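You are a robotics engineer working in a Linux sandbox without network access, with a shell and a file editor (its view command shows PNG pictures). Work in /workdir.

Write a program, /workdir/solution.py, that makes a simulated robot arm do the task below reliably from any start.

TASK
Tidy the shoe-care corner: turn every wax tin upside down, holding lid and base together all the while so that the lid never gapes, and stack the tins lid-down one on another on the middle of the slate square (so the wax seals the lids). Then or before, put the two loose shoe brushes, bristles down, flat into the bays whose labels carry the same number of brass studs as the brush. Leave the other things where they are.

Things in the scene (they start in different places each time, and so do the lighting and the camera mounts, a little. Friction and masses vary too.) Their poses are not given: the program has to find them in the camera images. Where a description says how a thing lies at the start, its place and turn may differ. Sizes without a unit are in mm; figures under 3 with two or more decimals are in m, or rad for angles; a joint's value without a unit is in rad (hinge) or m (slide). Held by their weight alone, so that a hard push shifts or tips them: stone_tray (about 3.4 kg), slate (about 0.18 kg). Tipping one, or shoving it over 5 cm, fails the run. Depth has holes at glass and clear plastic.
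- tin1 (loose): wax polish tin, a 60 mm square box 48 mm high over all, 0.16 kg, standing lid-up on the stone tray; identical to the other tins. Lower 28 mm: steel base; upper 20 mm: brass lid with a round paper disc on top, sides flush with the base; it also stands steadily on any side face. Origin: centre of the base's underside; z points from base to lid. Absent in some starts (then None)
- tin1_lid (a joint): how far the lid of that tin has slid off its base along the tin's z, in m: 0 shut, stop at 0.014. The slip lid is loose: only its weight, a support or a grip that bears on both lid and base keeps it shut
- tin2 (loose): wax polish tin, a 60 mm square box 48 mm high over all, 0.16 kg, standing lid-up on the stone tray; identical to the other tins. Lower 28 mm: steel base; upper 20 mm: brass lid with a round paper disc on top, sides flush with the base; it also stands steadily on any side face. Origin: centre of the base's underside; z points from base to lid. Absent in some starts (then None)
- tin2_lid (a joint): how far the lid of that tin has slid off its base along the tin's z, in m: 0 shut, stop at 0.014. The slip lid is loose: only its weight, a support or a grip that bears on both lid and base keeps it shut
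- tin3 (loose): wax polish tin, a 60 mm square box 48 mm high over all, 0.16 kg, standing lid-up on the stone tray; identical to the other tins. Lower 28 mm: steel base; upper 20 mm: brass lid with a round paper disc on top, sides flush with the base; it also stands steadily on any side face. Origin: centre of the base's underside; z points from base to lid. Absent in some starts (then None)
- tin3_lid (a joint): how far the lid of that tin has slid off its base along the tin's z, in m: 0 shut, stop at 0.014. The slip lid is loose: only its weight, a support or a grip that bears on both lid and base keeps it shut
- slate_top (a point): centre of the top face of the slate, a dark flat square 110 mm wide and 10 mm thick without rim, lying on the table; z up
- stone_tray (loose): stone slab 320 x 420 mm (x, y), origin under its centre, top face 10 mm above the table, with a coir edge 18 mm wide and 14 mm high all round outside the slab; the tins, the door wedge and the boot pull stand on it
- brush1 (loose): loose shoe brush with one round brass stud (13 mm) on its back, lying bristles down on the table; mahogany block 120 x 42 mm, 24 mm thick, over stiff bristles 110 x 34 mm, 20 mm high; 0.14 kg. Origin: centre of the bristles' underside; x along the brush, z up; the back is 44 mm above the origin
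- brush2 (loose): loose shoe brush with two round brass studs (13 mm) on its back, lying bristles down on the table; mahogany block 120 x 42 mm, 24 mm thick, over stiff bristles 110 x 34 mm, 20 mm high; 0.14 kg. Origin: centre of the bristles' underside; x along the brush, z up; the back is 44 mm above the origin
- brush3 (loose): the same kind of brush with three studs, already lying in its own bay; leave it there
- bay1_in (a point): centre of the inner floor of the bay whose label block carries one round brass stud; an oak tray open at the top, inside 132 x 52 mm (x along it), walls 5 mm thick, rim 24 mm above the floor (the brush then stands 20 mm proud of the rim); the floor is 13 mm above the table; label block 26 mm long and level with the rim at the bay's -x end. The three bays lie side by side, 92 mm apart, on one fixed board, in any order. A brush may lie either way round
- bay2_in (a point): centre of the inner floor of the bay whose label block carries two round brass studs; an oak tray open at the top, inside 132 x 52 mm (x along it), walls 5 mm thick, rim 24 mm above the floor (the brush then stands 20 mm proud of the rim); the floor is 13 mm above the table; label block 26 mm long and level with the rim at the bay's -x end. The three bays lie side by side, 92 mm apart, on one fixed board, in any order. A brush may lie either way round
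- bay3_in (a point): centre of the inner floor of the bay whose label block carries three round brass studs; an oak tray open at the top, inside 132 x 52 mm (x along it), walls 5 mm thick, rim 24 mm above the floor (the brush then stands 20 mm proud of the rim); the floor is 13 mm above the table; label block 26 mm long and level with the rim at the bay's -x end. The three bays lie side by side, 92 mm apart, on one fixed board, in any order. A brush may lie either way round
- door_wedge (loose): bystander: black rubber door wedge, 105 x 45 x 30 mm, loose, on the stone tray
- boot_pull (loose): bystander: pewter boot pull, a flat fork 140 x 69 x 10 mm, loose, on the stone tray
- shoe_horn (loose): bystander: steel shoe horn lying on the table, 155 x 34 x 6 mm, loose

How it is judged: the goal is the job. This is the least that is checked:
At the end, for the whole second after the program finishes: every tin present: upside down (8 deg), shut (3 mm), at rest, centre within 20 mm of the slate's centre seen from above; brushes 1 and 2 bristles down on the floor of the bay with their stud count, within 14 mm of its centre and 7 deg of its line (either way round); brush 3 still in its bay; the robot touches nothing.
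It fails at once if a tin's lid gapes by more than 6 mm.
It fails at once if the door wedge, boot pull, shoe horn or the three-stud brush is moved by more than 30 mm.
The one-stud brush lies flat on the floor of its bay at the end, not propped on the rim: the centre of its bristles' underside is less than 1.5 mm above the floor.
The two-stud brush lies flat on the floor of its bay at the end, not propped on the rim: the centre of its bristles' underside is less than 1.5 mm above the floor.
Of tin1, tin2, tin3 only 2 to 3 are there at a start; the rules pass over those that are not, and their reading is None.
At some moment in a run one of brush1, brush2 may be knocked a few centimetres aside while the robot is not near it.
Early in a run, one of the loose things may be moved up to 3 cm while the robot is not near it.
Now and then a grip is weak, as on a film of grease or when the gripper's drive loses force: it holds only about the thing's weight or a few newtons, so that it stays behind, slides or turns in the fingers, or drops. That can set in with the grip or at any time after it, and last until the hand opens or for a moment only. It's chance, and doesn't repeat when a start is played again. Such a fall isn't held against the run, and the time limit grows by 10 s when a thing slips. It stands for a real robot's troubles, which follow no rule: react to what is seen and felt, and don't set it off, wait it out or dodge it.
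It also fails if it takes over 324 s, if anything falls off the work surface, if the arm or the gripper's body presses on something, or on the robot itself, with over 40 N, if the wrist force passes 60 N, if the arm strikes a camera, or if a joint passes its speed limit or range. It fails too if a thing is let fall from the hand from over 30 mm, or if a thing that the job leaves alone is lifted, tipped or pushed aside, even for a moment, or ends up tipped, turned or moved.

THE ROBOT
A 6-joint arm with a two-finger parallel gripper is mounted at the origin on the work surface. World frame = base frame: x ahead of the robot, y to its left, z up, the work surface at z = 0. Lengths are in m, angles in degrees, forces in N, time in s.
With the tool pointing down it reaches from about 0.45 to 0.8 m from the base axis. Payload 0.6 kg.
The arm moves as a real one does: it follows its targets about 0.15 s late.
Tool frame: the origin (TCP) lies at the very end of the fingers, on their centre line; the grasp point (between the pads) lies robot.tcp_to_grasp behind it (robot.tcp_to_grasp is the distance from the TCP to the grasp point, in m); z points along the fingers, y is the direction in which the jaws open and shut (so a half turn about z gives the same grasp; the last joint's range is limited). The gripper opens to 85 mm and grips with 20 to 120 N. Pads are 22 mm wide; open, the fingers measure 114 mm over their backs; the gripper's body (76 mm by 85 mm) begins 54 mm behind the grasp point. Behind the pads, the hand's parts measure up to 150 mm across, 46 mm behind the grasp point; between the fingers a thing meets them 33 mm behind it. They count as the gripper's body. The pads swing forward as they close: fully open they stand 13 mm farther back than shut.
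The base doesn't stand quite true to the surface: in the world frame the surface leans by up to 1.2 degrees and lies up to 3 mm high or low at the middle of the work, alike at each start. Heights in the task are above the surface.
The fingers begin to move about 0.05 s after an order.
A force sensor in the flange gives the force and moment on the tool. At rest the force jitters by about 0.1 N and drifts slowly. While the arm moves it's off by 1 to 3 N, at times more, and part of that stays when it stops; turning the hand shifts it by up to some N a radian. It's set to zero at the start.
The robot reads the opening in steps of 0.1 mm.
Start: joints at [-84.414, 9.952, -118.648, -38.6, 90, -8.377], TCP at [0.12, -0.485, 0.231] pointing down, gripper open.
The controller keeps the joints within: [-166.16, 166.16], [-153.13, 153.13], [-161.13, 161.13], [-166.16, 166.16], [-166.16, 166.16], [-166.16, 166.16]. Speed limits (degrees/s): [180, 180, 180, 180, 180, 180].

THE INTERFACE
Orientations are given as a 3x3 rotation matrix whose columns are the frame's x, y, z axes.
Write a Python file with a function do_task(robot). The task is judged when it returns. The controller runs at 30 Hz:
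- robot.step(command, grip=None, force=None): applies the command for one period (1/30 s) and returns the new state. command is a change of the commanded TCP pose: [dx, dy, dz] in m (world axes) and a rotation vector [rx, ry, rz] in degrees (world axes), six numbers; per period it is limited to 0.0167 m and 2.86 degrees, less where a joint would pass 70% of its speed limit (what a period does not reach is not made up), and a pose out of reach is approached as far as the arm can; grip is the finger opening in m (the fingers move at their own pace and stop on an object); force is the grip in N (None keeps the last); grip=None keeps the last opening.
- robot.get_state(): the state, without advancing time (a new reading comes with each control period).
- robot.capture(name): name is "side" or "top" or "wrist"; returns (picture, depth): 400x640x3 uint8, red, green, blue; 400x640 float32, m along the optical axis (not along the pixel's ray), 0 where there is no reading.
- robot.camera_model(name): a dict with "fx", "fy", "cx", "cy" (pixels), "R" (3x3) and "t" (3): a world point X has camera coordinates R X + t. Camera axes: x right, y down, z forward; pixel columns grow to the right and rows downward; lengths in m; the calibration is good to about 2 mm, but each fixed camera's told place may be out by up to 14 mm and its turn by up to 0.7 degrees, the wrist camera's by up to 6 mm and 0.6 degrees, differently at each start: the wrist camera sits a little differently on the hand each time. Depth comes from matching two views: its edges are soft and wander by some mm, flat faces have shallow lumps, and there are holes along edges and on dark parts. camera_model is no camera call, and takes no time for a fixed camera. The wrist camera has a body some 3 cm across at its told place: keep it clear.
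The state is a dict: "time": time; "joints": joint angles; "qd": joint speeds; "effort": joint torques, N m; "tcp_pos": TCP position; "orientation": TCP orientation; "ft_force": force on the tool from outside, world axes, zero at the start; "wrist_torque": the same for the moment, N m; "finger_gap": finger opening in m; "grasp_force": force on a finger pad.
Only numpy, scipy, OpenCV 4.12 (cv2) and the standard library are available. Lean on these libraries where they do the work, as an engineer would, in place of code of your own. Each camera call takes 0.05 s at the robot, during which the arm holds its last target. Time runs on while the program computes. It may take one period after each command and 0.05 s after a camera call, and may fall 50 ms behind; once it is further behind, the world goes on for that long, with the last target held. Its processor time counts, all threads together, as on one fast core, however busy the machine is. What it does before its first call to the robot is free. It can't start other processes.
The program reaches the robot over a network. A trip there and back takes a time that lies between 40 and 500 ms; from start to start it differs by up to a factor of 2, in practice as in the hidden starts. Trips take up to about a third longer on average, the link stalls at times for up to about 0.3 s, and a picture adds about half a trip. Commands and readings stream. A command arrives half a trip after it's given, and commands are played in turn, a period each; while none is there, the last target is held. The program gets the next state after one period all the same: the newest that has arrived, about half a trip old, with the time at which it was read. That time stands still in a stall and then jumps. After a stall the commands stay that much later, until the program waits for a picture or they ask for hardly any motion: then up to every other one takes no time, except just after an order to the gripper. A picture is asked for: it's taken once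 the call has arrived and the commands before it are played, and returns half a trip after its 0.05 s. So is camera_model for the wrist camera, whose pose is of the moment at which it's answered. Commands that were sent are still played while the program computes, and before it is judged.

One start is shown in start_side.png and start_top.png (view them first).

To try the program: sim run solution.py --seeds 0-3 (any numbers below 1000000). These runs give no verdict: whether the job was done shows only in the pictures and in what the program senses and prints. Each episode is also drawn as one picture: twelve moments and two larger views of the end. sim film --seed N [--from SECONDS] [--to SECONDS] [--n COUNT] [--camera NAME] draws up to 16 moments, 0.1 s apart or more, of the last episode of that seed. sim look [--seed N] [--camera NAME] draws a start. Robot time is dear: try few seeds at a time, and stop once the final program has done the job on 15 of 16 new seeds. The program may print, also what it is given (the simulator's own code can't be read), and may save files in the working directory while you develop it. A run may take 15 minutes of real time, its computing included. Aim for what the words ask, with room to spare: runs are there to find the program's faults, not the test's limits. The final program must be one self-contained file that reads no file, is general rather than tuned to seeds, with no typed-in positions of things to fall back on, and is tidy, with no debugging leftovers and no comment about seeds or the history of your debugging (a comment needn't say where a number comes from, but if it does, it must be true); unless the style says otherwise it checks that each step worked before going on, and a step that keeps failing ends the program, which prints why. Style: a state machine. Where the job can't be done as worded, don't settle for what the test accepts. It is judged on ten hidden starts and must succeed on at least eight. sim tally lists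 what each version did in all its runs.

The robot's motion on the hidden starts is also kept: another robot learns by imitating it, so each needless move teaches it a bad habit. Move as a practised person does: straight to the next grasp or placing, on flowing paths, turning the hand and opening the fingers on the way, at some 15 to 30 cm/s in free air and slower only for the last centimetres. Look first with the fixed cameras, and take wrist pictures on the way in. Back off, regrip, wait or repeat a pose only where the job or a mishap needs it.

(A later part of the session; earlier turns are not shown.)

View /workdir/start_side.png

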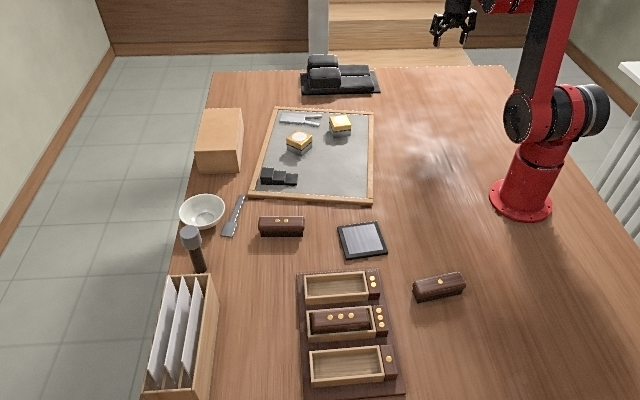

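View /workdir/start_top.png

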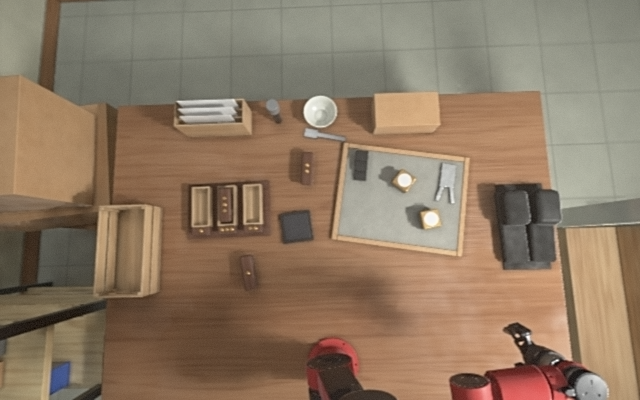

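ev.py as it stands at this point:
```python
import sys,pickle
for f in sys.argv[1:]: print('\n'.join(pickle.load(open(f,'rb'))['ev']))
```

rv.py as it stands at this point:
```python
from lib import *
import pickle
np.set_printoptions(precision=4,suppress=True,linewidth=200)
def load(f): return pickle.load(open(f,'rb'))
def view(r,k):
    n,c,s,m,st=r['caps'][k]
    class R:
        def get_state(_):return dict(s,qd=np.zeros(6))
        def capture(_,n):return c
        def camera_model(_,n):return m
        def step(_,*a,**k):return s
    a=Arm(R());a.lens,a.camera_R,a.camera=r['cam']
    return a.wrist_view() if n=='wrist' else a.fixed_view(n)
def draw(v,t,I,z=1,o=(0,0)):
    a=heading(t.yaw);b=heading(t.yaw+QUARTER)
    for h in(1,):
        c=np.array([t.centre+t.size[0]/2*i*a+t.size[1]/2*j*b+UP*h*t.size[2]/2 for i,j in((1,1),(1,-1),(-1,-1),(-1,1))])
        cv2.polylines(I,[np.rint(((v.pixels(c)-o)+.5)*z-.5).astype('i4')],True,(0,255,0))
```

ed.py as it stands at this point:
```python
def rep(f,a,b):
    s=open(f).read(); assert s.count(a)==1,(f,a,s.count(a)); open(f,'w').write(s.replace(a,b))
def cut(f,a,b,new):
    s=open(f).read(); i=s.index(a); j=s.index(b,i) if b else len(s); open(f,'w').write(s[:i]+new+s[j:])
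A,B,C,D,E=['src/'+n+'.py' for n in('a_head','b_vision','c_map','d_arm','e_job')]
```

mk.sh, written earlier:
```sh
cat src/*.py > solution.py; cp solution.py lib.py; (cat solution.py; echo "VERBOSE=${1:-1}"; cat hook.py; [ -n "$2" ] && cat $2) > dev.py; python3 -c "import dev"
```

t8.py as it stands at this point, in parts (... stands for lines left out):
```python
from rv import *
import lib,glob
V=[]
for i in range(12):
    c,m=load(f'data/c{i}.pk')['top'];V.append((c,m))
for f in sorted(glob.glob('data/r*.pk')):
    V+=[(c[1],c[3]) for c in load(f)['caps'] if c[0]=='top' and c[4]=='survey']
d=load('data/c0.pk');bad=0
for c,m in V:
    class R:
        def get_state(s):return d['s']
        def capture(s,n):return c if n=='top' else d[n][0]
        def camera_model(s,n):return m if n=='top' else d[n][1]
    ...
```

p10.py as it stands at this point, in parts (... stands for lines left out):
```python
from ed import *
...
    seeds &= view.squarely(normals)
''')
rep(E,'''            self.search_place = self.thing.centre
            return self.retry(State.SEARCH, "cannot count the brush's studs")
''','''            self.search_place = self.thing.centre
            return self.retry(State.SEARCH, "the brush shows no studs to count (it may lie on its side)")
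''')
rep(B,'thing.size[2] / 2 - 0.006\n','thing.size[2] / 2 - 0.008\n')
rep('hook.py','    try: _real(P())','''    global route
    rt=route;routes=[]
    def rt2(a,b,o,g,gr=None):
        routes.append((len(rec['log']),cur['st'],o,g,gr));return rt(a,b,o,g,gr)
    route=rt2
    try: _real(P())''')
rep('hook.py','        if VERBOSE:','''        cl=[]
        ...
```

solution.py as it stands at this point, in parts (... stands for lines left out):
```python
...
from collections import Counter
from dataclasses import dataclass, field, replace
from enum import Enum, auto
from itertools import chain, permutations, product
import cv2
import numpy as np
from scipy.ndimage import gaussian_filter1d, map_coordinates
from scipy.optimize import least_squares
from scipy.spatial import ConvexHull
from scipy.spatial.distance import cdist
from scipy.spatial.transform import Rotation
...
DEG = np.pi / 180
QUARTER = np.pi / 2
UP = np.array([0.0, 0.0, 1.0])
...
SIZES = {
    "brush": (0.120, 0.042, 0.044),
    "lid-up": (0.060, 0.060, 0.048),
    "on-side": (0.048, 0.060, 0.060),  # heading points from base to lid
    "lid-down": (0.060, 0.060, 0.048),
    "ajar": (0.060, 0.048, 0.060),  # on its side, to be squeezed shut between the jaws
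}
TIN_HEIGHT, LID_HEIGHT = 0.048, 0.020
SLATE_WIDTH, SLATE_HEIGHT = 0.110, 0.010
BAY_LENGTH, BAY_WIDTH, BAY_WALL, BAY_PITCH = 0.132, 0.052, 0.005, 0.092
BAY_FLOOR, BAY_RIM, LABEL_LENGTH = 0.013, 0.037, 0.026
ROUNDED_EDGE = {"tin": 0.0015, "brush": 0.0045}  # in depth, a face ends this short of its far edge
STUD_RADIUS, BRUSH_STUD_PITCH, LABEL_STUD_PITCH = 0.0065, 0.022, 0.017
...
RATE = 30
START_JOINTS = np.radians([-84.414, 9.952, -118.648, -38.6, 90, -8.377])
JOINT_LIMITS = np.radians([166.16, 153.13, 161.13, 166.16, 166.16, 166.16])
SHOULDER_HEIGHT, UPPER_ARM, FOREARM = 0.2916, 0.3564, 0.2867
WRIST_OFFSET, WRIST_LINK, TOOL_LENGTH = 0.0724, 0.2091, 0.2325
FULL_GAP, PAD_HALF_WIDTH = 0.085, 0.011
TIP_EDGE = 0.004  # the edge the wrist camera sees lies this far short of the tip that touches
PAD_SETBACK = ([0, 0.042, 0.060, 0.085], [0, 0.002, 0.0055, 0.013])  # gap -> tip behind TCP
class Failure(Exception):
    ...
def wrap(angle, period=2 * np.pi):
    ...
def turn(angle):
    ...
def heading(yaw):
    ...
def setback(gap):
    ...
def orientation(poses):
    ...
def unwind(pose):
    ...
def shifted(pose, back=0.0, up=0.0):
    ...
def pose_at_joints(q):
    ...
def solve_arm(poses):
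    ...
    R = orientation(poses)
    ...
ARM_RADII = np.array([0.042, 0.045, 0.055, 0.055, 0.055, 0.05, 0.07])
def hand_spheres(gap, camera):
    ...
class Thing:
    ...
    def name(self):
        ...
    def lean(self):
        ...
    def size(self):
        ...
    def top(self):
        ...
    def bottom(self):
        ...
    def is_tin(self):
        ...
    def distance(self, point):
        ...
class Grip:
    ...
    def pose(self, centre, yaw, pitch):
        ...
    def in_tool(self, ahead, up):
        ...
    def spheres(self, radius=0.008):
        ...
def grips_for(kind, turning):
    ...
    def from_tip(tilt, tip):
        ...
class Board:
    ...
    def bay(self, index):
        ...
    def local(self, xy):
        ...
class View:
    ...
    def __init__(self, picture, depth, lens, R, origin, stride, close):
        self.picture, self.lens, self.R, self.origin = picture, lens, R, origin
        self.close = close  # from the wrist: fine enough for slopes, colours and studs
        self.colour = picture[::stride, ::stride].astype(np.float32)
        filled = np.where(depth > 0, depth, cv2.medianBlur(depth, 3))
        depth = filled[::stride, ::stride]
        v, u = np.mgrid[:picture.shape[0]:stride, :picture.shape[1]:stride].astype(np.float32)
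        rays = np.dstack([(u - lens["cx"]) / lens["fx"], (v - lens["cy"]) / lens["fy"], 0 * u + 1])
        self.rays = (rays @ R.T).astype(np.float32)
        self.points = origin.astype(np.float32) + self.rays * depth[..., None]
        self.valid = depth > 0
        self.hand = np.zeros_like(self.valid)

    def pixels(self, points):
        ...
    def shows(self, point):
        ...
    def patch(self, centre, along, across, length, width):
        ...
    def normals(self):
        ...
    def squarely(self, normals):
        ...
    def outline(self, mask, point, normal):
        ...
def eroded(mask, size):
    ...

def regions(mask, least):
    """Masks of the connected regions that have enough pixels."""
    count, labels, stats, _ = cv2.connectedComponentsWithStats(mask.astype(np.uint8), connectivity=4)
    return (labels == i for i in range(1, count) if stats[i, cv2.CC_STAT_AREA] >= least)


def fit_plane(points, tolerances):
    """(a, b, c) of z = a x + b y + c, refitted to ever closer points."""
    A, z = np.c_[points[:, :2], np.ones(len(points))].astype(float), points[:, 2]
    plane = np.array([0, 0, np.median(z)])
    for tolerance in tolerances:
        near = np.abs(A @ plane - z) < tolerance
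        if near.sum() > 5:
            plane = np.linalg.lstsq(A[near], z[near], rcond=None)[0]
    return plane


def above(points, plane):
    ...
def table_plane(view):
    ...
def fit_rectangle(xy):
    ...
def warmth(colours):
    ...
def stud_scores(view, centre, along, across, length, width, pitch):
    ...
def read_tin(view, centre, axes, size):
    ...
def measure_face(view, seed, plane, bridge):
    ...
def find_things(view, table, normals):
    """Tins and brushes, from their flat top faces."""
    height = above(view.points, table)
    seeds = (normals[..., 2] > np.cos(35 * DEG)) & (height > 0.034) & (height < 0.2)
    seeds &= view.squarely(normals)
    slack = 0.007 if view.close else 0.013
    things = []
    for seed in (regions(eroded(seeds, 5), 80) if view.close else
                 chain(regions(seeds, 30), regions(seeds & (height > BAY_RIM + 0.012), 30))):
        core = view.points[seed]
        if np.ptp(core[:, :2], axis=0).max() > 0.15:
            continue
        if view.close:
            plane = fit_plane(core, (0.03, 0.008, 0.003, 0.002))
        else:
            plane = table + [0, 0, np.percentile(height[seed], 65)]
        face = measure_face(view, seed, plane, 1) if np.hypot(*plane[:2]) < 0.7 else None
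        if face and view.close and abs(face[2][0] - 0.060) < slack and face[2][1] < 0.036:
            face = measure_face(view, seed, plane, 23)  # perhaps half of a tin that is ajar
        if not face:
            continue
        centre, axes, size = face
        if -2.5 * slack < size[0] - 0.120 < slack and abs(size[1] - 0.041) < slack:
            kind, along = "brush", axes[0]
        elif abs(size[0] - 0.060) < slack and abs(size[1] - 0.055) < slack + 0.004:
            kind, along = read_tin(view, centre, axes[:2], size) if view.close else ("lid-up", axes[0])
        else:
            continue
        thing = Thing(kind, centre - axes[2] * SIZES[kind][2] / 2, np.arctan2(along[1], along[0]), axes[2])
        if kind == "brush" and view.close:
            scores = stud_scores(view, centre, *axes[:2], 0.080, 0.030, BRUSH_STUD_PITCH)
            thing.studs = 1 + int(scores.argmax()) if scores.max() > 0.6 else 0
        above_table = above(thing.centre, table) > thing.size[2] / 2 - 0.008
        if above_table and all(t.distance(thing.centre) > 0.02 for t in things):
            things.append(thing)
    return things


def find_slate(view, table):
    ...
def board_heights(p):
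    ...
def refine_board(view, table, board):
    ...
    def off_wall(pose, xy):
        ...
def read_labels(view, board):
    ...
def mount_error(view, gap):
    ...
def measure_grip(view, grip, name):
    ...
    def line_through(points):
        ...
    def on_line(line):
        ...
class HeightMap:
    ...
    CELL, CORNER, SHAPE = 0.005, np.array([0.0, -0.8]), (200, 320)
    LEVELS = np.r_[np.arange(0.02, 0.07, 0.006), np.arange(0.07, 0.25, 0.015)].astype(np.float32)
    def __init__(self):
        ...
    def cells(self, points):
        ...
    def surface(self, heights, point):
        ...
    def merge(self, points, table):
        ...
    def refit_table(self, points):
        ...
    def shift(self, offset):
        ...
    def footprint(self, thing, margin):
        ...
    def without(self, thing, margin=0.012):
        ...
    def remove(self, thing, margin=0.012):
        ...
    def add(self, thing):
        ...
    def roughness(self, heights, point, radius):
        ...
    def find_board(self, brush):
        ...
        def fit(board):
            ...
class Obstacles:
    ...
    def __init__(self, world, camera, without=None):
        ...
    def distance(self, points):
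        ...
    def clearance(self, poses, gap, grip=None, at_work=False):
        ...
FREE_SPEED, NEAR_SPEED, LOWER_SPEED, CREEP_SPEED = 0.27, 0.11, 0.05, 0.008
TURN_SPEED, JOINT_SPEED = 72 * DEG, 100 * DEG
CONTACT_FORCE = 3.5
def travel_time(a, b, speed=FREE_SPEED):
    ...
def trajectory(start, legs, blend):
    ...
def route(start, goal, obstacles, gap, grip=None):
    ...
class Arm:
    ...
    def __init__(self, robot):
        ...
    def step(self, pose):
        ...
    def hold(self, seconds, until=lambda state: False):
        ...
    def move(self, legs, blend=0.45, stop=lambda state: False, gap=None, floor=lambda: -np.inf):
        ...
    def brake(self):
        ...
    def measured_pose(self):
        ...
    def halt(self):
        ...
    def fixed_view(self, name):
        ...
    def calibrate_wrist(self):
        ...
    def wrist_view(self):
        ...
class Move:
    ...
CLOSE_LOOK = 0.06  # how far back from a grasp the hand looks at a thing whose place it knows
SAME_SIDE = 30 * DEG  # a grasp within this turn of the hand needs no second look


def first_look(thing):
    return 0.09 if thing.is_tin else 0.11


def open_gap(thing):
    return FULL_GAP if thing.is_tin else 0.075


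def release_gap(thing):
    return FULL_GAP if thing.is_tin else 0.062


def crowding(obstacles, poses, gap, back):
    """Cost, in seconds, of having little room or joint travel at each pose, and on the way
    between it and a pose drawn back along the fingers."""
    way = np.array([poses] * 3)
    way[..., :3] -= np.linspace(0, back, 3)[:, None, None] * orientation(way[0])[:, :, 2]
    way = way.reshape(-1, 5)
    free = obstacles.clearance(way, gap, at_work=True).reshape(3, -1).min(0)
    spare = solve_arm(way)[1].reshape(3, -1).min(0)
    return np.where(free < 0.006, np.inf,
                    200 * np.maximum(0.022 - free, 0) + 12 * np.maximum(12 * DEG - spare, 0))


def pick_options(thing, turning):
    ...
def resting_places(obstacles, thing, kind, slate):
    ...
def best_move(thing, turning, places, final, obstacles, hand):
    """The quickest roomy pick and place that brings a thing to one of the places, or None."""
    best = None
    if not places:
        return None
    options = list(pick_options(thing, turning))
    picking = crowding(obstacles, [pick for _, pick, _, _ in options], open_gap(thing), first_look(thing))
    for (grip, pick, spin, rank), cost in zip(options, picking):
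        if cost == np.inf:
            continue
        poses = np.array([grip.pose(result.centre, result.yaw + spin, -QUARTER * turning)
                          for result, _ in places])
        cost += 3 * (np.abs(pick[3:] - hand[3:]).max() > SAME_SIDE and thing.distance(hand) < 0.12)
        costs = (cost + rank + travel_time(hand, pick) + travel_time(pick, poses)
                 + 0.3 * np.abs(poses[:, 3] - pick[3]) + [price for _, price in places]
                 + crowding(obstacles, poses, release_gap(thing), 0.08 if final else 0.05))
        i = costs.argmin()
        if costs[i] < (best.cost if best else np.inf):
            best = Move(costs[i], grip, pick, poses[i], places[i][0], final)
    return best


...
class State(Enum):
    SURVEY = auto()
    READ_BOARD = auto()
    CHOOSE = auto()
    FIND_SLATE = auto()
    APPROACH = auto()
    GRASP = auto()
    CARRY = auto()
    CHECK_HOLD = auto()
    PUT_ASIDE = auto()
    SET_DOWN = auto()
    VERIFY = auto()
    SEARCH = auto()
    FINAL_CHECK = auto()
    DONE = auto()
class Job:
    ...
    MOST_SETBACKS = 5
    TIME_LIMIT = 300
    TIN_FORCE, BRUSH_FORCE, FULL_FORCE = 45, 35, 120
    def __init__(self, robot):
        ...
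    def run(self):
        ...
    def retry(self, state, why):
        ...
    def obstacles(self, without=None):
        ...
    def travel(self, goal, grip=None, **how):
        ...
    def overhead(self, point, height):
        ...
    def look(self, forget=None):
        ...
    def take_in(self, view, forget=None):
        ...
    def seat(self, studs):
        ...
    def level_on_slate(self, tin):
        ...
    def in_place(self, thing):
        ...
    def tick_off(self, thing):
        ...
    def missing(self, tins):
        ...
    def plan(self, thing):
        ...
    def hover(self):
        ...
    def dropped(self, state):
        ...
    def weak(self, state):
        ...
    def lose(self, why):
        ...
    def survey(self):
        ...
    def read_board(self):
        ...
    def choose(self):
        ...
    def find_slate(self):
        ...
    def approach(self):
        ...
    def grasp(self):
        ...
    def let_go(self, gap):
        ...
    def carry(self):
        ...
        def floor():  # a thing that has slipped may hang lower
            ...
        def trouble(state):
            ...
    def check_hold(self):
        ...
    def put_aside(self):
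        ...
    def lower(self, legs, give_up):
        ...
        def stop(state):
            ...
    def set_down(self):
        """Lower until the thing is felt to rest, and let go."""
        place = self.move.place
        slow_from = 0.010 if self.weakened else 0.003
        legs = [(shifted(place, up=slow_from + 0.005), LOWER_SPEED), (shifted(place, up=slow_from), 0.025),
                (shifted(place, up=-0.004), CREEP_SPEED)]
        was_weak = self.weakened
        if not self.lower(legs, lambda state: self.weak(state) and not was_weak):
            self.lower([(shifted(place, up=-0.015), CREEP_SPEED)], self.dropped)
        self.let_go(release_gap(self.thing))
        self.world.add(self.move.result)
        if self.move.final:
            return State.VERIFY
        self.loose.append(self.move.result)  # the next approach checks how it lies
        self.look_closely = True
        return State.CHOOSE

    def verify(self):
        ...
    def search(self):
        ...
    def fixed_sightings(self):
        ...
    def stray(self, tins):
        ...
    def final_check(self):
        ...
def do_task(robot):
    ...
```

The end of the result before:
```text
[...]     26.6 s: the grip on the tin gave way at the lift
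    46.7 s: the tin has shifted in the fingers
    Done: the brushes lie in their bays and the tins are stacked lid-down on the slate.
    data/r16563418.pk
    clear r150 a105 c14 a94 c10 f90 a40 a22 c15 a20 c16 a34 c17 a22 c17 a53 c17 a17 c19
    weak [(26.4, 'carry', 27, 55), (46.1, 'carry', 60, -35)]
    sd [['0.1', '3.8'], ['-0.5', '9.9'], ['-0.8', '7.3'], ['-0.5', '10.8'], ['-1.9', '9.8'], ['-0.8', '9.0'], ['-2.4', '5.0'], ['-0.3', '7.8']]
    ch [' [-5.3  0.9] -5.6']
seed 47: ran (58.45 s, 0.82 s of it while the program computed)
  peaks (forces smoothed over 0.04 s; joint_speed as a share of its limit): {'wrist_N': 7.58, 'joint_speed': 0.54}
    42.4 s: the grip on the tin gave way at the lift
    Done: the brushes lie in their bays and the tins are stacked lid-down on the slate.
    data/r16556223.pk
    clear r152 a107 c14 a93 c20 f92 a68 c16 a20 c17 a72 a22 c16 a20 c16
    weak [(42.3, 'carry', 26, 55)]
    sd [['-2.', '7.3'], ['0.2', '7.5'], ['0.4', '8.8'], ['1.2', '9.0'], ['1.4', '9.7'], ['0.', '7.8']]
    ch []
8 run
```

```bash
cd /workdir; sim film --seed 41 --from 27.3 --to 28.4 --n 12 --camera wrist; python3 ev.py data/r16500950.pk | sed -n 16,24p; python3 - <<'E'
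from rv import *
import glob
for f in sorted(glob.glob('data/r*.pk')):
    r=load(f);v=view(r,0);tb=table_plane(v)
    for t in find_things(v,tb,v.normals()):
        b=above(t.centre,tb)-t.size[2]/2
        if t.is_tin and not(.006<b<.014 and t.centre[1]<0 and t.centre[1]>-.48 and t.centre[0]<.7) or not t.is_tin and (b>.016 or t.centre[1]<-.05): print(f,t.kind,t.centre,b)
for st,p,s in load('data/r16500950.pk')['log'][::5]:
    if 22<s['time']<28.2: print(st,round(s['time'],1),(s['tcp_pos']*1e3).round(),(p[3:]/DEG).round(),s['joints'].round(),round(s['grasp_force']))
E
```

```text
picture: /workdir/pics/part_0_41.png
 21.8 find_slate [0.4157 0.0543 0.0097] table [ 0.0019 -0.0026  0.0002]
 23.5 approach lid-up [ 446.  -184.9   32.4] yaw 30.7 lean 0.5 s0 | [ 446.9 -184.4   21.3] 31 55 -> [ 438.3 -192.8   37.5] 46 -35 cost 2.9
 25.7 grasp gap 59.3 f 57 err [ 0.  -0.4  0.5]
 27.3 carry gap 59.3..70.3 fmin 0 zmax 0.022
 27.8 approach lid-up [ 445.7 -184.6   32.5] yaw 30.6 lean 0.2 s0 | [ 446.5 -184.1   21.3] 31 55 -> [ 437.9 -192.5   37.5] 46 -35 cost 2.8
 28.8 grasp gap 59.3 f 57 err [-0.  -0.3  0.5]
 30.1 carry gap 59.3..59.3 fmin 57 zmax 0.056
 32.1 check_hold d [0. 0.] turn 0.0
 32.4 set_down dz [ 0.2 -0.3  4.4] F 12.3
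data/r15524087.pk lid-up [ 0.6232 -0.0827  0.0207] -0.007756646576089751
data/r15744755.pk brush [0.8195 0.4415 0.0954] 0.06526046728941301
data/r16024180.pk brush [0.829  0.392  0.0935] 0.06507327609453048
data/r16314666.pk lid-up [ 0.6271 -0.1544  0.0234] -0.007852888594989643
data/r16500950.pk lid-up [ 0.6406 -0.1471  0.014 ] -0.007941963971925817
find_slate 22.1 [550. 303. 130.] [-3.  0.] [ 22.  38. -99. -47.  90.  25.] 0
find_slate 22.3 [542. 290. 131.] [-3.  0.] [  21.   36. -102.  -49.   90.   24.] 0
find_slate 22.4 [525. 258. 135.] [-3.  0.] [  19.   33. -109.  -52.   90.   22.] 0
find_slate 22.6 [504. 220. 138.] [-3.  0.] [  16.   29. -116.  -55.   90.   19.] 0
find_slate 22.8 [482. 181. 142.] [-3.  0.] [  13.   24. -123.  -58.   90.   16.] 0
find_slate 22.9 [461. 142. 145.] [-3.  0.] [   8.   20. -130.  -60.   90.   12.] 0
find_slate 23.1 [440. 102. 149.] [-3.  0.] [   4.   17. -135.  -62.   90.    7.] 0
find_slate 23.3 [420.  70. 151.] [-3.  0.] [  -0.   13. -140.  -64.   90.    3.] 0
approach 23.7 [409.  56. 151.] [-3.  0.] [  -2.   12. -142.  -64.   90.    1.] 0
approach 23.8 [409.  56. 150.] [-2.  0.] [  -2.   12. -143.  -64.   90.    1.] 0
approach 24.0 [409.  49. 151.] [2. 0.] [  -3.   11. -143.  -64.   90.   -1.] 0
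approach 24.2 [408.  20. 153.] [8. 0.] [  -7.   11. -143.  -64.   90.   -9.] 0
approach 24.3 [405. -23. 156.] [14.  1.] [ -13.    9. -143.  -63.   90.  -21.] 0
approach 24.5 [398. -64. 159.] [18.  6.] [ -20.    9. -145.  -64.   91.  -33.] 0
approach 24.7 [396. -97. 160.] [21. 16.] [ -27.   11. -148.  -74.   95.  -44.] 0
approach 24.8 [ 397. -125.  158.] [25. 27.] [ -35.   17. -153.  -89.  103.  -55.] 0
approach 25.0 [ 397. -154.  151.] [29. 38.] [ -45.   26. -155. -101.  115.  -68.] 0
approach 25.2 [ 395. -183.  128.] [33. 49.] [ -54.   37. -155. -106.  127.  -82.] 0
approach 25.3 [ 392. -209.   99.] [35. 54.] [ -61.   43. -150.  -99.  137.  -96.] 0
approach 25.5 [ 390. -224.   84.] [35. 55.] [ -65.   44. -147.  -89.  142. -105.] 0
grasp 25.9 [ 390. -226.   80.] [35. 55.] [ -65.   44. -146.  -86.  144. -107.] 0
grasp 26.0 [ 391. -226.   80.] [34. 55.] [ -65.   45. -146.  -87.  144. -107.] 0
grasp 26.2 [ 398. -222.   72.] [32. 55.] [ -64.   51. -146.  -97.  144. -103.] 0
grasp 26.4 [ 409. -211.   55.] [31. 55.] [ -62.   61. -146. -112.  145.  -96.] 0
grasp 26.5 [ 422. -201.   41.] [31. 55.] [ -60.   69. -143. -122.  145.  -91.] 0
grasp 26.7 [ 433. -193.   31.] [31. 55.] [ -58.   73. -141. -126.  145.  -87.] 0
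grasp 26.9 [ 441. -188.   26.] [31. 55.] [ -56.   76. -139. -129.  145.  -85.] 0
grasp 27.0 [ 446. -185.   22.] [31. 55.] [ -56.   77. -138. -130.  145.  -83.] 0
grasp 27.2 [ 447. -185.   22.] [31. 55.] [ -55.   77. -137. -130.  145.  -83.] 0
carry 27.4 [ 447. -185.   22.] [31. 55.] [ -55.   77. -137. -130.  145.  -83.] 57
carry 27.5 [ 447. -185.   22.] [31. 55.] [ -55.   77. -137. -130.  145.  -83.] 57
carry 27.7 [ 447. -184.   22.] [31. 55.] [ -55.   77. -137. -130.  145.  -83.] 0
approach 27.9 [ 447. -184.   22.] [31. 55.] [ -55.   77. -137. -130.  145.  -83.] 0
approach 28.0 [ 447. -184.   22.] [31. 55.] [ -55.   77. -137. -130.  145.  -83.] 0
```

View /workdir/pics/part_0_41.png

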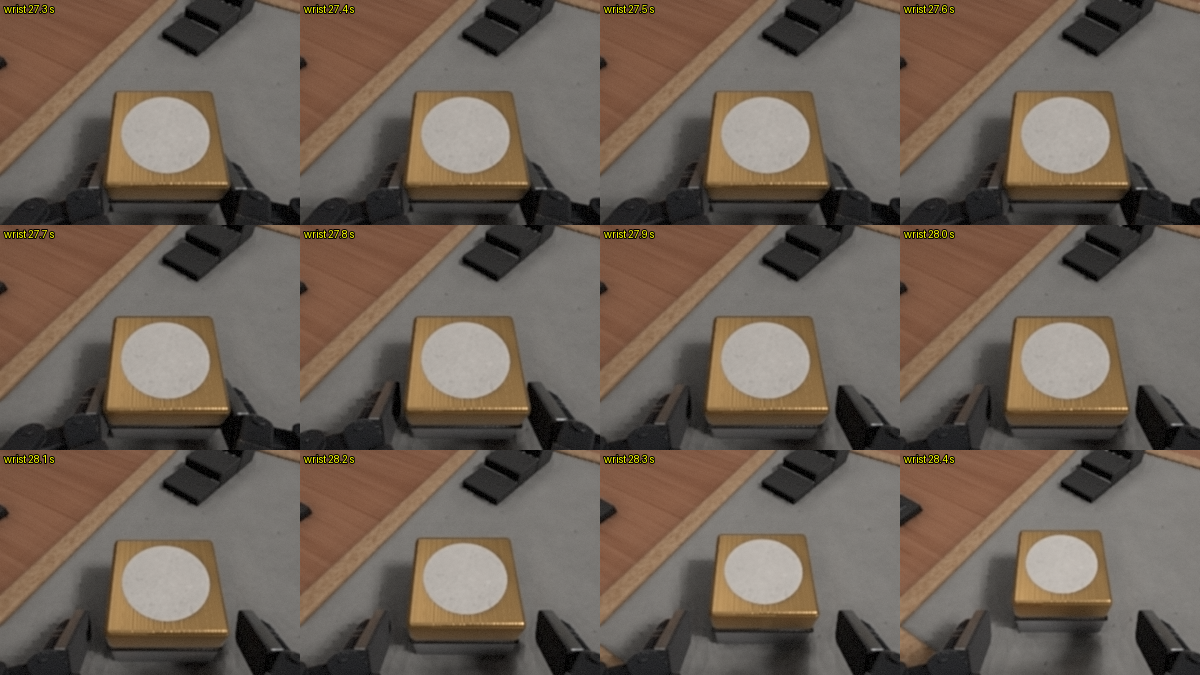

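```bash
cd /workdir; cat > p14.py <<'E'
from ed import *
import re
rep(B,'thing.size[2] / 2 - 0.008\n','thing.size[2] / 2 - 0.006\n')
cut(E,'def open_gap(thing):','def crowding','''def open_gap(thing):
    return FULL_GAP if thing.is_tin else 0.064


''')
s=open(E).read().replace('release_gap(','open_gap(');open(E,'w').write(s)
rep(E,'lambda state: self.weak(state) and not was_weak):','lambda s: (self.weak(s) and not was_weak) or self.dropped(s)):')
rep(E,'0.010 if self.weakened else 0.003','0.010 if self.weakened else 0.004')
s=open(B).read();s=s.replace('core = view.points[seed]','points = view.points[seed]').replace('np.ptp(core[','np.ptp(points[').replace('fit_plane(core,','fit_plane(points,')
s=re.sub(r'\bseeds\b','upward',s);s=re.sub(r'\bseed\b','core',s);open(B,'w').write(s)
rep(B,'        self.hand = np.zeros_like(self.valid)\n','        self.hand = np.zeros_like(self.valid)  # pixels that show the fingers\n        self.in_tool = None  # wrist views: the points in the tool frame\n')
E
python3 p14.py; sh mk.sh 0; cat solution.py | sed -n '1,60p;235,330p'; sed -n '/^# -* planning/,$p' solution.py; awk 'length>105' solution.py | wc -l; wc -l solution.py
```

```text
"""Tidy the shoe-care corner: brushes into their bays, wax tins lid-down on the slate.

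The brushes go first, while there is no stack for the hand to work around.  A tin is
turned over in two quarter turns about the jaws' axis and rests on a side face between
them; in both grips the pads lie across the seam, so they bear on lid and base.

The jaws' axis stays level throughout, so a hand pose is five numbers: x, y, z of the TCP,
a heading, and a tilt (positive: fingers point along the heading, camera uppermost).
Units are m, rad, N and s.
"""
from collections import Counter
from dataclasses import dataclass, field, replace
from enum import Enum, auto
from itertools import chain, permutations, product

import cv2
import numpy as np
from scipy.ndimage import gaussian_filter1d, map_coordinates
from scipy.optimize import least_squares
from scipy.spatial import ConvexHull
from scipy.spatial.distance import cdist
from scipy.spatial.transform import Rotation

cv2.setNumThreads(1)
DEG = np.pi / 180
QUARTER = np.pi / 2
UP = np.array([0.0, 0.0, 1.0])

# Things, as (length along the heading, width between the jaws, height).
SIZES = {
    "brush": (0.120, 0.042, 0.044),
    "lid-up": (0.060, 0.060, 0.048),
    "on-side": (0.048, 0.060, 0.060),  # heading points from base to lid
    "lid-down": (0.060, 0.060, 0.048),
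    "ajar": (0.060, 0.048, 0.060),  # on its side, to be squeezed shut between the jaws
}
TIN_HEIGHT, LID_HEIGHT = 0.048, 0.020
SLATE_WIDTH, SLATE_HEIGHT = 0.110, 0.010
BAY_LENGTH, BAY_WIDTH, BAY_WALL, BAY_PITCH = 0.132, 0.052, 0.005, 0.092
BAY_FLOOR, BAY_RIM, LABEL_LENGTH = 0.013, 0.037, 0.026
ROUNDED_EDGE = {"tin": 0.0015, "brush": 0.0045}  # in depth, a face ends this short of its far edge
STUD_RADIUS, BRUSH_STUD_PITCH, LABEL_STUD_PITCH = 0.0065, 0.022, 0.017

# Robot.
RATE = 30
START_JOINTS = np.radians([-84.414, 9.952, -118.648, -38.6, 90, -8.377])
JOINT_LIMITS = np.radians([166.16, 153.13, 161.13, 166.16, 166.16, 166.16])
SHOULDER_HEIGHT, UPPER_ARM, FOREARM = 0.2916, 0.3564, 0.2867
WRIST_OFFSET, WRIST_LINK, TOOL_LENGTH = 0.0724, 0.2091, 0.2325
FULL_GAP, PAD_HALF_WIDTH = 0.085, 0.011
TIP_EDGE = 0.004  # the edge the wrist camera sees lies this far short of the tip that touches
PAD_SETBACK = ([0, 0.042, 0.060, 0.085], [0, 0.002, 0.0055, 0.013])  # gap -> tip behind TCP


class Failure(Exception):
    """The job cannot go on."""


def wrap(angle, period=2 * np.pi):
    return (angle + period / 2) % period - period / 2
        return [from_tip(t, np.array([0, height / 2 - 0.016 + PAD_HALF_WIDTH * abs(np.sin(t))]))
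                for t in (0.0, -15 * DEG)]
    if not turning:
        seam = length / 2 - LID_HEIGHT if kind == "on-side" else 0.0
        return [from_tip(0.0, np.array([seam, height / 2 - 0.039]))]
    grips = []
    for tilt in (55 * DEG, 45 * DEG, 35 * DEG)[:3 if kind == "lid-up" else 2]:
        # Come in over the near top edge as deep as the hand allows, and shift sideways
        # until the pads reach well across the seam, onto the half that hangs lowest.
        depth, c, s = 0.040, np.cos(tilt), np.sin(tilt)
        if kind == "lid-up":
            aside = PAD_HALF_WIDTH - (LID_HEIGHT + 0.021 - depth * c) / s
        else:
            aside = (TIN_HEIGHT - LID_HEIGHT + 0.016 - depth * s) / c - PAD_HALF_WIDTH
        grips.append(from_tip(tilt, [-length / 2, height / 2] + turn(tilt) @ [aside, -depth]))
    return grips


@dataclass
class Board:
    """The three bays; centre is that of the middle bay's floor."""
    centre: np.ndarray
    yaw: float
    slope: tuple = (0.0, 0.0)
    labels: tuple = ()

    def bay(self, index):
        offset = (index - 1) * BAY_PITCH * heading(self.yaw + QUARTER)
        return self.centre + offset + UP * (offset[:2] @ self.slope)

    def local(self, xy):
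        """Points in the frame of the nearest bay."""
        p = (xy - self.centre[:2]) @ turn(self.yaw)
        p[..., 1] -= BAY_PITCH * np.clip(np.round(p[..., 1] / BAY_PITCH), -1, 1)
        return p


# ---------------------------------------------------------------------- vision

class View:
    """A picture with its depth as points in the world; every stride-th pixel is kept."""

    def __init__(self, picture, depth, lens, R, origin, stride, close):
        self.picture, self.lens, self.R, self.origin = picture, lens, R, origin
        self.close = close  # from the wrist: fine enough for slopes, colours and studs
        self.colour = picture[::stride, ::stride].astype(np.float32)
        filled = np.where(depth > 0, depth, cv2.medianBlur(depth, 3))
        depth = filled[::stride, ::stride]
        v, u = np.mgrid[:picture.shape[0]:stride, :picture.shape[1]:stride].astype(np.float32)
        rays = np.dstack([(u - lens["cx"]) / lens["fx"], (v - lens["cy"]) / lens["fy"], 0 * u + 1])
        self.rays = (rays @ R.T).astype(np.float32)
        self.points = origin.astype(np.float32) + self.rays * depth[..., None]
        self.valid = depth > 0
        self.hand = np.zeros_like(self.valid)  # pixels that show the fingers
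        self.in_tool = None  # wrist views: the points in the tool frame

    def pixels(self, points):
        local = (points - self.origin) @ self.R
        return (local[..., :2] / local[..., 2:] * [self.lens["fx"], self.lens["fy"]]
                + [self.lens["cx"], self.lens["cy"]]).astype(np.float32)

    def shows(self, point):
        """Whether a place lies well inside the picture, above the fingers."""
        u, v = self.pixels(point) / self.picture.shape[1::-1]
        return 0.15 < u < 0.85 and 0.2 < v < 0.68

    def patch(self, centre, along, across, length, width):
        """Colours of a flat rectangle at 1 mm a pixel, with the pixels' coordinates."""
        a, b = np.meshgrid(np.arange(-length / 2, length / 2, 0.001) + 0.0005,
                           np.arange(-width / 2, width / 2, 0.001) + 0.0005)
        pixels = self.pixels(centre + a[..., None] * along + b[..., None] * across)
        colours = cv2.remap(self.picture, pixels, None, cv2.INTER_LINEAR,
                            borderMode=cv2.BORDER_REPLICATE)
        return colours.astype(np.float32), a, b

    def normals(self):
        """Unit normals towards the camera; zero next to holes and the hand."""
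        smooth = cv2.GaussianBlur(self.points, (5, 5), 1.2)
        n = np.cross(cv2.Sobel(smooth, cv2.CV_32F, 0, 1), cv2.Sobel(smooth, cv2.CV_32F, 1, 0))
        n /= np.linalg.norm(n, axis=2, keepdims=True) + 1e-12
        return n * eroded(self.valid & ~self.hand, 5)[..., None]

    def squarely(self, normals):
        """Pixels on surfaces that face the camera, unlike the smear behind an edge."""
        return -(normals * self.rays).sum(2) > 0.35 * np.linalg.norm(self.rays, axis=2)

    def outline(self, mask, point, normal):
        """The border of a flat region as points on its plane."""
        contours, _ = cv2.findContours(mask.astype(np.uint8), cv2.RETR_EXTERNAL,
                                       cv2.CHAIN_APPROX_NONE)
        u, v = max(contours, key=len)[:, 0].T
        rays = self.rays[v, u]
        return self.origin + rays * ((point - self.origin) @ normal / (rays @ normal))[:, None]


def eroded(mask, size):
# -------------------------------------------------------------------- planning

@dataclass
class Move:
    """One pick and place."""
    cost: float
    grip: Grip
    pick: np.ndarray
    place: np.ndarray
    result: Thing
    final: bool  # the thing then lies where it belongs


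CLOSE_LOOK = 0.06  # how far back from a grasp the hand looks at a thing whose place it knows
SAME_SIDE = 30 * DEG  # a grasp within this turn of the hand needs no second look


def first_look(thing):
    return 0.09 if thing.is_tin else 0.11


def open_gap(thing):
    return FULL_GAP if thing.is_tin else 0.064


def crowding(obstacles, poses, gap, back):
    """Cost, in seconds, of having little room or joint travel at each pose, and on the way
    between it and a pose drawn back along the fingers."""
    way = np.array([poses] * 3)
    way[..., :3] -= np.linspace(0, back, 3)[:, None, None] * orientation(way[0])[:, :, 2]
    way = way.reshape(-1, 5)
    free = obstacles.clearance(way, gap, at_work=True).reshape(3, -1).min(0)
    spare = solve_arm(way)[1].reshape(3, -1).min(0)
    return np.where(free < 0.006, np.inf,
                    200 * np.maximum(0.022 - free, 0) + 12 * np.maximum(12 * DEG - spare, 0))


def pick_options(thing, turning):
    """(grip, hand pose, heading against the thing's, cost) of each way to take hold."""
    if thing.kind == "on-side" and turning:
        spins = [0]
    elif thing.kind in ("on-side", "ajar", "brush"):
        spins = [0, np.pi]
    else:
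        spins = np.arange(4) * QUARTER
    for rank, grip in enumerate(grips_for(thing.kind, turning)):
        for spin in spins:
            flipped = thing.kind == "on-side" and spin
            held = replace(grip, offset=grip.offset * [-1, 1]) if flipped else grip
            slope = np.arctan(-(thing.normal @ heading(thing.yaw + spin)) / thing.normal[2])
            slope *= abs(slope) > 3 * DEG
            yield held, held.pose(thing.centre, thing.yaw + spin, slope), spin * bool(flipped), rank


def resting_places(obstacles, thing, kind, slate):
    """(result, cost) for free, flat places near where a thing lies, at which it can wait
    for the next grip."""
    world, heights = obstacles.world, obstacles.height
    spots = []
    if thing.lean < 4 * DEG and above(thing.centre, world.table) - thing.size[2] / 2 < 0.018:
        spots.append((0.0, np.r_[thing.centre[:2], thing.bottom]))
    for distance, angle in product((0.03, 0.07, 0.13, 0.2), np.arange(8) * np.pi / 4):
        spot = thing.centre + distance * heading(angle)
        spot[2] = world.surface(heights, spot)
        rough = world.roughness(heights, spot, thing.size[0] / 2 + 0.015)
        if above(spot, world.table) < 0.018 and rough < 0.008 and 0.42 < np.hypot(*spot[:2]) < 0.75:
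            spots.append((0.3 + 8 * distance + 500 * max(rough - 0.004, 0), spot))
    spots = [(cost, spot) for cost, spot in spots if np.linalg.norm(spot[:2] - slate[:2]) > 0.13]
    places = [(Thing(kind, spot + UP * SIZES[kind][2] / 2, thing.yaw + k * 15 * DEG), cost)
              for cost, spot in sorted(spots, key=lambda s: s[0])[:6] for k in range(24)]
    if not places:
        return []
    onward = [rank + crowding(obstacles, [grip.pose(r.centre, r.yaw, 0) for r, _ in places],
                              FULL_GAP, CLOSE_LOOK)
              for rank, grip in enumerate(grips_for(kind, kind != "lid-down"))]
    return [(result, cost + extra) for (result, cost), extra in zip(places, np.min(onward, axis=0))
            if extra < np.inf]


def best_move(thing, turning, places, final, obstacles, hand):
    """The quickest roomy pick and place that brings a thing to one of the places, or None."""
    best = None
    if not places:
        return None
    options = list(pick_options(thing, turning))
    picking = crowding(obstacles, [pick for _, pick, _, _ in options], open_gap(thing), first_look(thing))
    for (grip, pick, spin, rank), cost in zip(options, picking):
        if cost == np.inf:
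            continue
        poses = np.array([grip.pose(result.centre, result.yaw + spin, -QUARTER * turning)
                          for result, _ in places])
        cost += 3 * (np.abs(pick[3:] - hand[3:]).max() > SAME_SIDE and thing.distance(hand) < 0.12)
        costs = (cost + rank + travel_time(hand, pick) + travel_time(pick, poses)
                 + 0.3 * np.abs(poses[:, 3] - pick[3]) + [price for _, price in places]
                 + crowding(obstacles, poses, open_gap(thing), 0.08 if final else 0.05))
        i = costs.argmin()
        if costs[i] < (best.cost if best else np.inf):
            best = Move(costs[i], grip, pick, poses[i], places[i][0], final)
    return best


# --------------------------------------------------------------- state machine

class State(Enum):
    SURVEY = auto()
    READ_BOARD = auto()
    CHOOSE = auto()
    FIND_SLATE = auto()
    APPROACH = auto()
    GRASP = auto()
    CARRY = auto()
    CHECK_HOLD = auto()
    PUT_ASIDE = auto()
    SET_DOWN = auto()
    VERIFY = auto()
    SEARCH = auto()
    FINAL_CHECK = auto()
    DONE = auto()


class Job:
    """Each state is the method of its name, and returns the next state."""
    MOST_SETBACKS = 5
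    TIME_LIMIT = 300
    TIN_FORCE, BRUSH_FORCE, FULL_FORCE = 45, 35, 120

    def __init__(self, robot):
        self.arm = Arm(robot)
        self.world = HeightMap()
        self.board = self.slate = self.slate_yaw = None
        self.slate_known = False
        self.loose = []  # things still to be dealt with
        self.tin_count = self.stacked = 0
        self.stack_top = None
        self.filled = {3}  # stud counts of the bays that hold their brush
        self.thing = self.move = None
        self.look_closely = False  # the thing's pose is already known to a few mm
        self.firm_force, self.weakened, self.corrections = 0.0, False, 0  # of the present grip
        self.rechecked = False
        self.search_place = None
        self.lead_out = []  # legs that get the hand clear before its next move
        self.setbacks = Counter()

    def run(self):
        state = State.SURVEY
        while state is not State.DONE:
            if self.arm.state["time"] > self.TIME_LIMIT and state is State.CHOOSE:
                raise Failure("out of time")
            state = getattr(self, state.name.lower())()

    def retry(self, state, why):
        """Go on with a state after a step has failed, unless it keeps failing."""
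        print(f"{self.arm.state['time']:.1f} s: {why}")
        key = why, self.stacked, len(self.filled)
        self.setbacks[key] += 1
        if self.setbacks[key] > self.MOST_SETBACKS:
            raise Failure(f"{why}, again and again")
        return state

    # Shared by the states.

    def obstacles(self, without=None):
        return Obstacles(self.world, self.arm.camera, without)

    def travel(self, goal, grip=None, **how):
        """Go to a pose through free air."""
        legs, self.lead_out = self.lead_out, []
        start = legs[-1][0] if legs else self.arm.pose
        obstacles, width = self.obstacles(), grip.size[1] if grip else FULL_GAP
        way = route(start, goal, obstacles, width, grip)
        if way is None:  # go by way of an upright pose
            via = self.overhead((start + goal) / 2, max(start[2], goal[2], 0.16))
            via[3] = (start[3] + goal[3]) / 2
            halves = [route(a, b, obstacles, width, grip) for a, b in ((start, via), (via, goal))]
            if None in halves:
                raise Failure(f"no free way to {np.round(goal[:3], 2)}")
            way = halves[0] + halves[1]
        return self.arm.move(legs + way, **how)

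    def overhead(self, point, height):
        """A pose from which the wrist camera looks down on a place."""
        outward = np.arctan2(point[1], point[0])
        radius = np.clip(np.hypot(*point[:2]) - 0.01, 0.4, 0.72)
< truncated lines 340-488 >
...tins=True) > 0 or self.missing(tins=False) > 0:
            return State.SEARCH
        if not self.loose:
            return State.FINAL_CHECK
        brushes = [thing for thing in self.loose if not thing.is_tin]
        if not brushes and not self.slate_known:
            return State.FIND_SLATE
        astray = [t for t in self.loose if t.is_tin and t.distance(self.slate) < 0.09]
        begun = [t for t in self.loose if t.kind != "lid-up"]
        in_bays = [t for t in brushes if t.distance(self.board.centre) < 0.13]
        for group in (in_bays, brushes, astray, [] if astray else begun, [] if astray else self.loose):
            moves = [(move, thing) for thing in group if (move := self.plan(thing))]
            if moves:
                self.move, self.thing = min(moves, key=lambda m: m[0].cost)
                return State.APPROACH
        self.search_place = self.loose[0].centre
        return self.retry(State.SEARCH, "no room to take hold of what is left")

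    def find_slate(self):
        """On the way to the tins, measure the slate."""
        self.travel(self.overhead(self.slate, 0.15), gap=FULL_GAP)
        view, _ = self.look()
        slate = find_slate(view, self.world.table)
        if not slate:
            view = self.arm.fixed_view("top")
            self.slate = (find_slate(view, table_plane(view)) or [self.slate])[0]
            return self.retry(State.FIND_SLATE, "cannot make out the slate")
        (self.slate, self.slate_yaw), self.slate_known = slate, True
        return State.CHOOSE

    def approach(self):
        """Come in towards the grasp and measure the thing from there."""
        old, close = self.thing, self.look_closely
        self.look_closely = False
        back = CLOSE_LOOK if close else first_look(old)
        self.travel(shifted(self.move.pick, back=back), gap=open_gap(old))
        _, things = self.look(forget=old)
        others = [t for t in self.loose if t is not old]
        things = [t for t in things if t.is_tin == old.is_tin and t.studs != 3
                  and t.distance(old.centre) < 0.08 and not self.in_place(t)
                  and all(t.distance(other.centre) > 0.04 for other in others)]
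        self.loose = others
        if not things:
            self.search_place = old.centre
            return self.retry(State.SEARCH, f"the {old.name} is not where it was")
        self.thing = min(things, key=lambda t: t.distance(old.centre))
        self.world.add(self.thing)
        self.loose.append(self.thing)
        if not old.is_tin and self.thing.studs not in {1, 2} - self.filled:
            self.search_place = self.thing.centre
            return self.retry(State.SEARCH, "the brush shows no studs to count (it may lie on its side)")
        self.move = self.plan(self.thing)
        if self.move is None:
            return self.retry(State.CHOOSE, f"no room to take hold of the {old.name}")
        if np.abs(self.move.pick[3:] - self.arm.pose[3:]).max() > SAME_SIDE:
            self.look_closely = True
            return self.retry(State.APPROACH, f"the {old.name} has to be taken from another side")
        return State.GRASP

    def grasp(self):
        arm, thing, pick = self.arm, self.thing, self.move.pick
        calm = arm.state["ft_force"]
        lined_up = shifted(pick, back=0.045 if thing.is_tin else 0.03)
        if not arm.move([(lined_up, 0.2), (shifted(pick, back=0.015), NEAR_SPEED), (pick, LOWER_SPEED)],
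                        blend=0.3, stop=lambda s: np.linalg.norm(s["ft_force"] - calm) > 12):
            arm.halt()
            self.lead_out = [(shifted(arm.pose, back=0.05), NEAR_SPEED)]
            return self.retry(State.APPROACH, f"the hand met something on the way to the {thing.name}")
        arm.gap, arm.force = 0.0, self.TIN_FORCE if thing.is_tin else self.BRUSH_FORCE
        firm = arm.hold(1.5, lambda s: s["grasp_force"] > 0.7 * arm.force or self.dropped(s))
        if not firm or abs(arm.state["finger_gap"] - thing.size[1]) > 0.004:
            self.let_go(open_gap(thing))
            return self.retry(State.APPROACH, f"no firm grip on the {thing.name}")
        if thing.kind == "ajar":
            self.let_go(FULL_GAP)
            return self.retry(State.APPROACH, "a tin's lid was ajar and has been squeezed shut")
        self.firm_force, self.weakened, self.corrections = 0.0, False, 0
        return State.CARRY

    def let_go(self, gap):
        self.arm.gap = gap
        self.arm.hold(1.5, lambda s: s["finger_gap"] > min(gap - 0.004, self.thing.size[1] + 0.006))
        self.lead_out = [(shifted(self.arm.pose, back=0.05), 0.14)]

    def carry(self):
        """Lift, and bring the thing over its place, turning it on the way."""
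        arm, thing, ground = self.arm, self.thing, self.arm.pose
        hover, lifting, load = self.hover(), True, arm.state["ft_force"][2]

        def floor():  # a thing that has slipped may hang lower
            return hover[2] + 0.025 if self.weakened and not lifting else -np.inf

        def trouble(state):
            nonlocal lifting, load
            lifting &= arm.pose[2] < ground[2] + 0.012
            load += 0.1 * (state["ft_force"][2] - load)
            self.weakened |= not lifting and state["ft_force"][2] - load > 8
            lid_near_level = thing.kind == "on-side" and ground[4] - 45 * DEG < arm.pose[4] < ground[4]
            return (self.weak(state) and (lifting or lid_near_level)) or self.dropped(state)

        self.loose.remove(thing)
        self.world.remove(thing)
        self.lead_out = [(shifted(ground, up=0.004), 0.025),
                         (shifted(ground, up=0.02 if thing.is_tin else 0.042), NEAR_SPEED)]
        if self.travel(hover, self.move.grip, stop=trouble, floor=floor):
            return State.CHECK_HOLD
        if self.dropped(arm.state):
            return self.lose(f"the {thing.name} slipped out of the hand")
        if not lifting:  # turning on would let the lid slide off
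            arm.brake()
            return self.retry(State.PUT_ASIDE, "the grip on the tin weakened as it began to turn")
        # Lifting on would pull a lid off its base, or lose the thing further up.
        arm.gap = open_gap(thing)
        arm.halt()
        self.let_go(open_gap(thing))
        self.loose.append(thing)
        self.world.add(thing)
        self.look_closely = True
        return self.retry(State.APPROACH, f"the grip on the {thing.name} gave way at the lift")

    def check_hold(self):
        """See how the thing sits in the fingers now, and allow for it."""
        move, view = self.move, self.arm.wrist_view()
        if self.dropped(self.arm.state):
            return self.lose(f"the {self.thing.name} slipped out of the hand")
        grip = measure_grip(view, move.grip, self.thing.name)
        if grip is None:
            return self.retry(State.PUT_ASIDE, f"cannot see how the {self.thing.name} is held")
        turned = abs(wrap(grip.tilt - move.grip.tilt))
        slid = np.linalg.norm(grip.offset - move.grip.offset)
        if turned < 2.5 * DEG and slid < 0.003:
            return State.SET_DOWN
        place = grip.pose(move.result.centre, move.place[3], move.place[4] - move.grip.tilt)
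        place[2] = max(place[2], move.place[2] - 0.002)  # never count on more room below
        self.move = replace(move, grip=grip, place=place)
        if turned < 2.5 * DEG and slid < 0.006:
            return State.SET_DOWN
        why = f"the {self.thing.name} has shifted in the fingers"
        if (self.corrections >= 2 or turned > 25 * DEG or slid > 0.03
                or crowding(self.obstacles(), [place], open_gap(self.thing), 0.05)[0] == np.inf):
            return self.retry(State.PUT_ASIDE, why)
        self.corrections, self.weakened = self.corrections + 1, True
        hover = self.hover()
        hover[2] = max(hover[2], self.arm.pose[2])
        self.arm.move([(hover, NEAR_SPEED)], blend=0.3)
        return self.retry(State.CHECK_HOLD if turned > 5 * DEG else State.SET_DOWN, why)

    def put_aside(self):
        """Set a badly held thing down on its nearest face, to take it up afresh."""
        thing, grip, obstacles = self.thing, self.move.grip, self.obstacles()
        turned = self.arm.pose[4] - grip.tilt + 10 * DEG  # when in doubt, turn back
        quarters = round(turned / QUARTER) if thing.is_tin else 0
        tilt = np.clip(grip.tilt + quarters * QUARTER, -45 * DEG, 55 * DEG)
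        kind = thing.kind if quarters % 2 == 0 else "lid-up" if thing.kind == "on-side" else "on-side"
        places = resting_places(obstacles, thing, kind, self.slate)
        poses = [grip.pose(result.centre, result.yaw, tilt - grip.tilt) for result, _ in places]
        poses = [shifted(pose, up=0.015) for pose in poses]
        costs = [np.inf]
        if places:
            costs = (crowding(obstacles, poses, FULL_GAP, 0.05) + travel_time(self.arm.pose, poses)
                     + [cost for _, cost in places])
        if min(costs) == np.inf:
            raise Failure(f"nowhere to put the badly held {thing.name}")
        place = poses[np.argmin(costs)]
        if not self.travel(shifted(place, up=0.012), grip, stop=self.dropped):
            return self.lose(f"the {thing.name} slipped out of the hand")
        self.arm.hold(0.3)
        self.lower([(shifted(place, up=-0.045), 1.3 * CREEP_SPEED)], self.dropped)
        self.let_go(FULL_GAP)
        self.search_place = self.arm.state["tcp_pos"]
        return State.SEARCH

    def lower(self, legs, give_up):
        """Go down until a support is felt; False if there is none, or on giving up."""
        calm, felt = self.arm.state["ft_force"][2], False

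        def stop(state):
            nonlocal felt
            felt = state["ft_force"][2] - calm > CONTACT_FORCE
            return felt or give_up(state)

        if not self.arm.move(legs, blend=0.2, stop=stop) or self.arm.hold(0.25, stop):
            self.arm.halt()
        return felt

    def set_down(self):
        """Lower until the thing is felt to rest, and let go."""
        place = self.move.place
        slow_from = 0.010 if self.weakened else 0.004
        legs = [(shifted(place, up=slow_from + 0.005), LOWER_SPEED), (shifted(place, up=slow_from), 0.025),
                (shifted(place, up=-0.004), CREEP_SPEED)]
        was_weak = self.weakened
        if not self.lower(legs, lambda s: (self.weak(s) and not was_weak) or self.dropped(s)):
            self.lower([(shifted(place, up=-0.015), CREEP_SPEED)], self.dropped)
        self.let_go(open_gap(self.thing))
        self.world.add(self.move.result)
        if self.move.final:
            return State.VERIFY
        self.loose.append(self.move.result)  # the next approach checks how it lies
        self.look_closely = True
        return State.CHOOSE

    def verify(self):
        """Draw back and see that the thing lies as it should."""
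        result = self.move.result
        away = shifted(self.arm.pose, back=0.08, up=0.01)
        away[4] /= 2
        self.arm.move(self.lead_out + [(away, 0.2)], blend=0.35)
        self.lead_out = []
        _, things = self.look(forget=result)
        for thing in things:
            if thing.is_tin == result.is_tin and thing.distance(result.centre) < 0.03 and self.in_place(thing):
                self.world.add(thing)
                self.tick_off(thing)
                return State.CHOOSE
        self.world.add(result)
        self.search_place = result.centre
        return self.retry(State.SEARCH, f"the {result.name} does not lie as it should")

    def search(self):
        """After a mishap: look down on the place and take stock of what lies there."""
        self.travel(self.overhead(self.search_place, 0.21), gap=FULL_GAP)
        view, things = self.look()
        self.loose = [old for old in self.loose if not view.shows(old.centre)
                      and all(t.is_tin != old.is_tin or t.distance(old.centre) > 0.04 for t in things)]
        if view.shows(self.slate) and self.slate_known:
            slate = find_slate(view, self.world.table)
            if slate and np.linalg.norm(slate[0] - self.slate) > 0.01:
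                self.slate, self.slate_yaw = slate
            if self.world.surface(self.world.height, self.slate) < self.slate[2] + 0.02:
                self.stacked = 0
        for thing in sorted(things, key=lambda t: t.centre[2]):
            if self.in_place(thing):
                self.tick_off(thing)
            elif thing.studs != 3:
                self.loose.append(thing)
                self.filled.discard(thing.studs)
                if thing.is_tin and thing.distance(self.slate) < 0.03:
                    self.stacked = self.level_on_slate(thing)
                    self.stack_top = Thing("lid-down", self.slate, self.slate_yaw)
        for tins in (True, False):
            if self.missing(tins) > 0:
                self.search_place = self.stray(tins)
                return self.retry(State.SEARCH, "cannot find a tin" if tins else
                                  "cannot find a brush, or it is not bristles down")
        return State.CHOOSE

    def fixed_sightings(self):
        """What the two fixed cameras see, with heights counted from the table."""
        for name in ("top", "side"):
            view = self.arm.fixed_view(name)
            table = table_plane(view)
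            for thing in find_things(view, table, view.normals()):
                thing.centre[2] = above(thing.centre, table)
                yield thing

    def stray(self, tins):
        """Where to look next for a tin, or a brush, that is not accounted for."""
        known = [thing.centre for thing in self.loose] + [self.seat(n) for n in self.filled]
        known += [self.slate] * bool(self.stacked)
        for thing in self.fixed_sightings():
            if (thing.is_tin == tins and thing.bottom < 0.05 and np.hypot(*thing.centre[:2]) < 0.85
                    and all(thing.distance(place) > 0.04 for place in known)):
                return thing.centre
        return self.search_place + 0.1 * heading(2.4 * sum(self.setbacks.values()))

    def final_check(self):
        """See from afar that the brushes are still in their bays."""
        unseen = {1, 2}
        for thing in self.fixed_sightings():
            if not thing.is_tin and abs(thing.bottom - BAY_FLOOR) < 0.008:
                unseen -= {n for n in unseen if thing.distance(self.seat(n)) < 0.035}
            if not unseen:
                return State.DONE
        if self.rechecked:
            return State.DONE
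        self.rechecked = True
        self.filled -= unseen
        self.search_place = self.board.centre
        return self.retry(State.SEARCH, "the fixed cameras do not show both brushes in their bays")


def do_task(robot):
    try:
        Job(robot).run()
        print("Done: the brushes lie in their bays and the tins are stacked lid-down on the slate.")
    except Failure as why:
        print(f"Stopped: {why}.")
5
1498 solution.py
```

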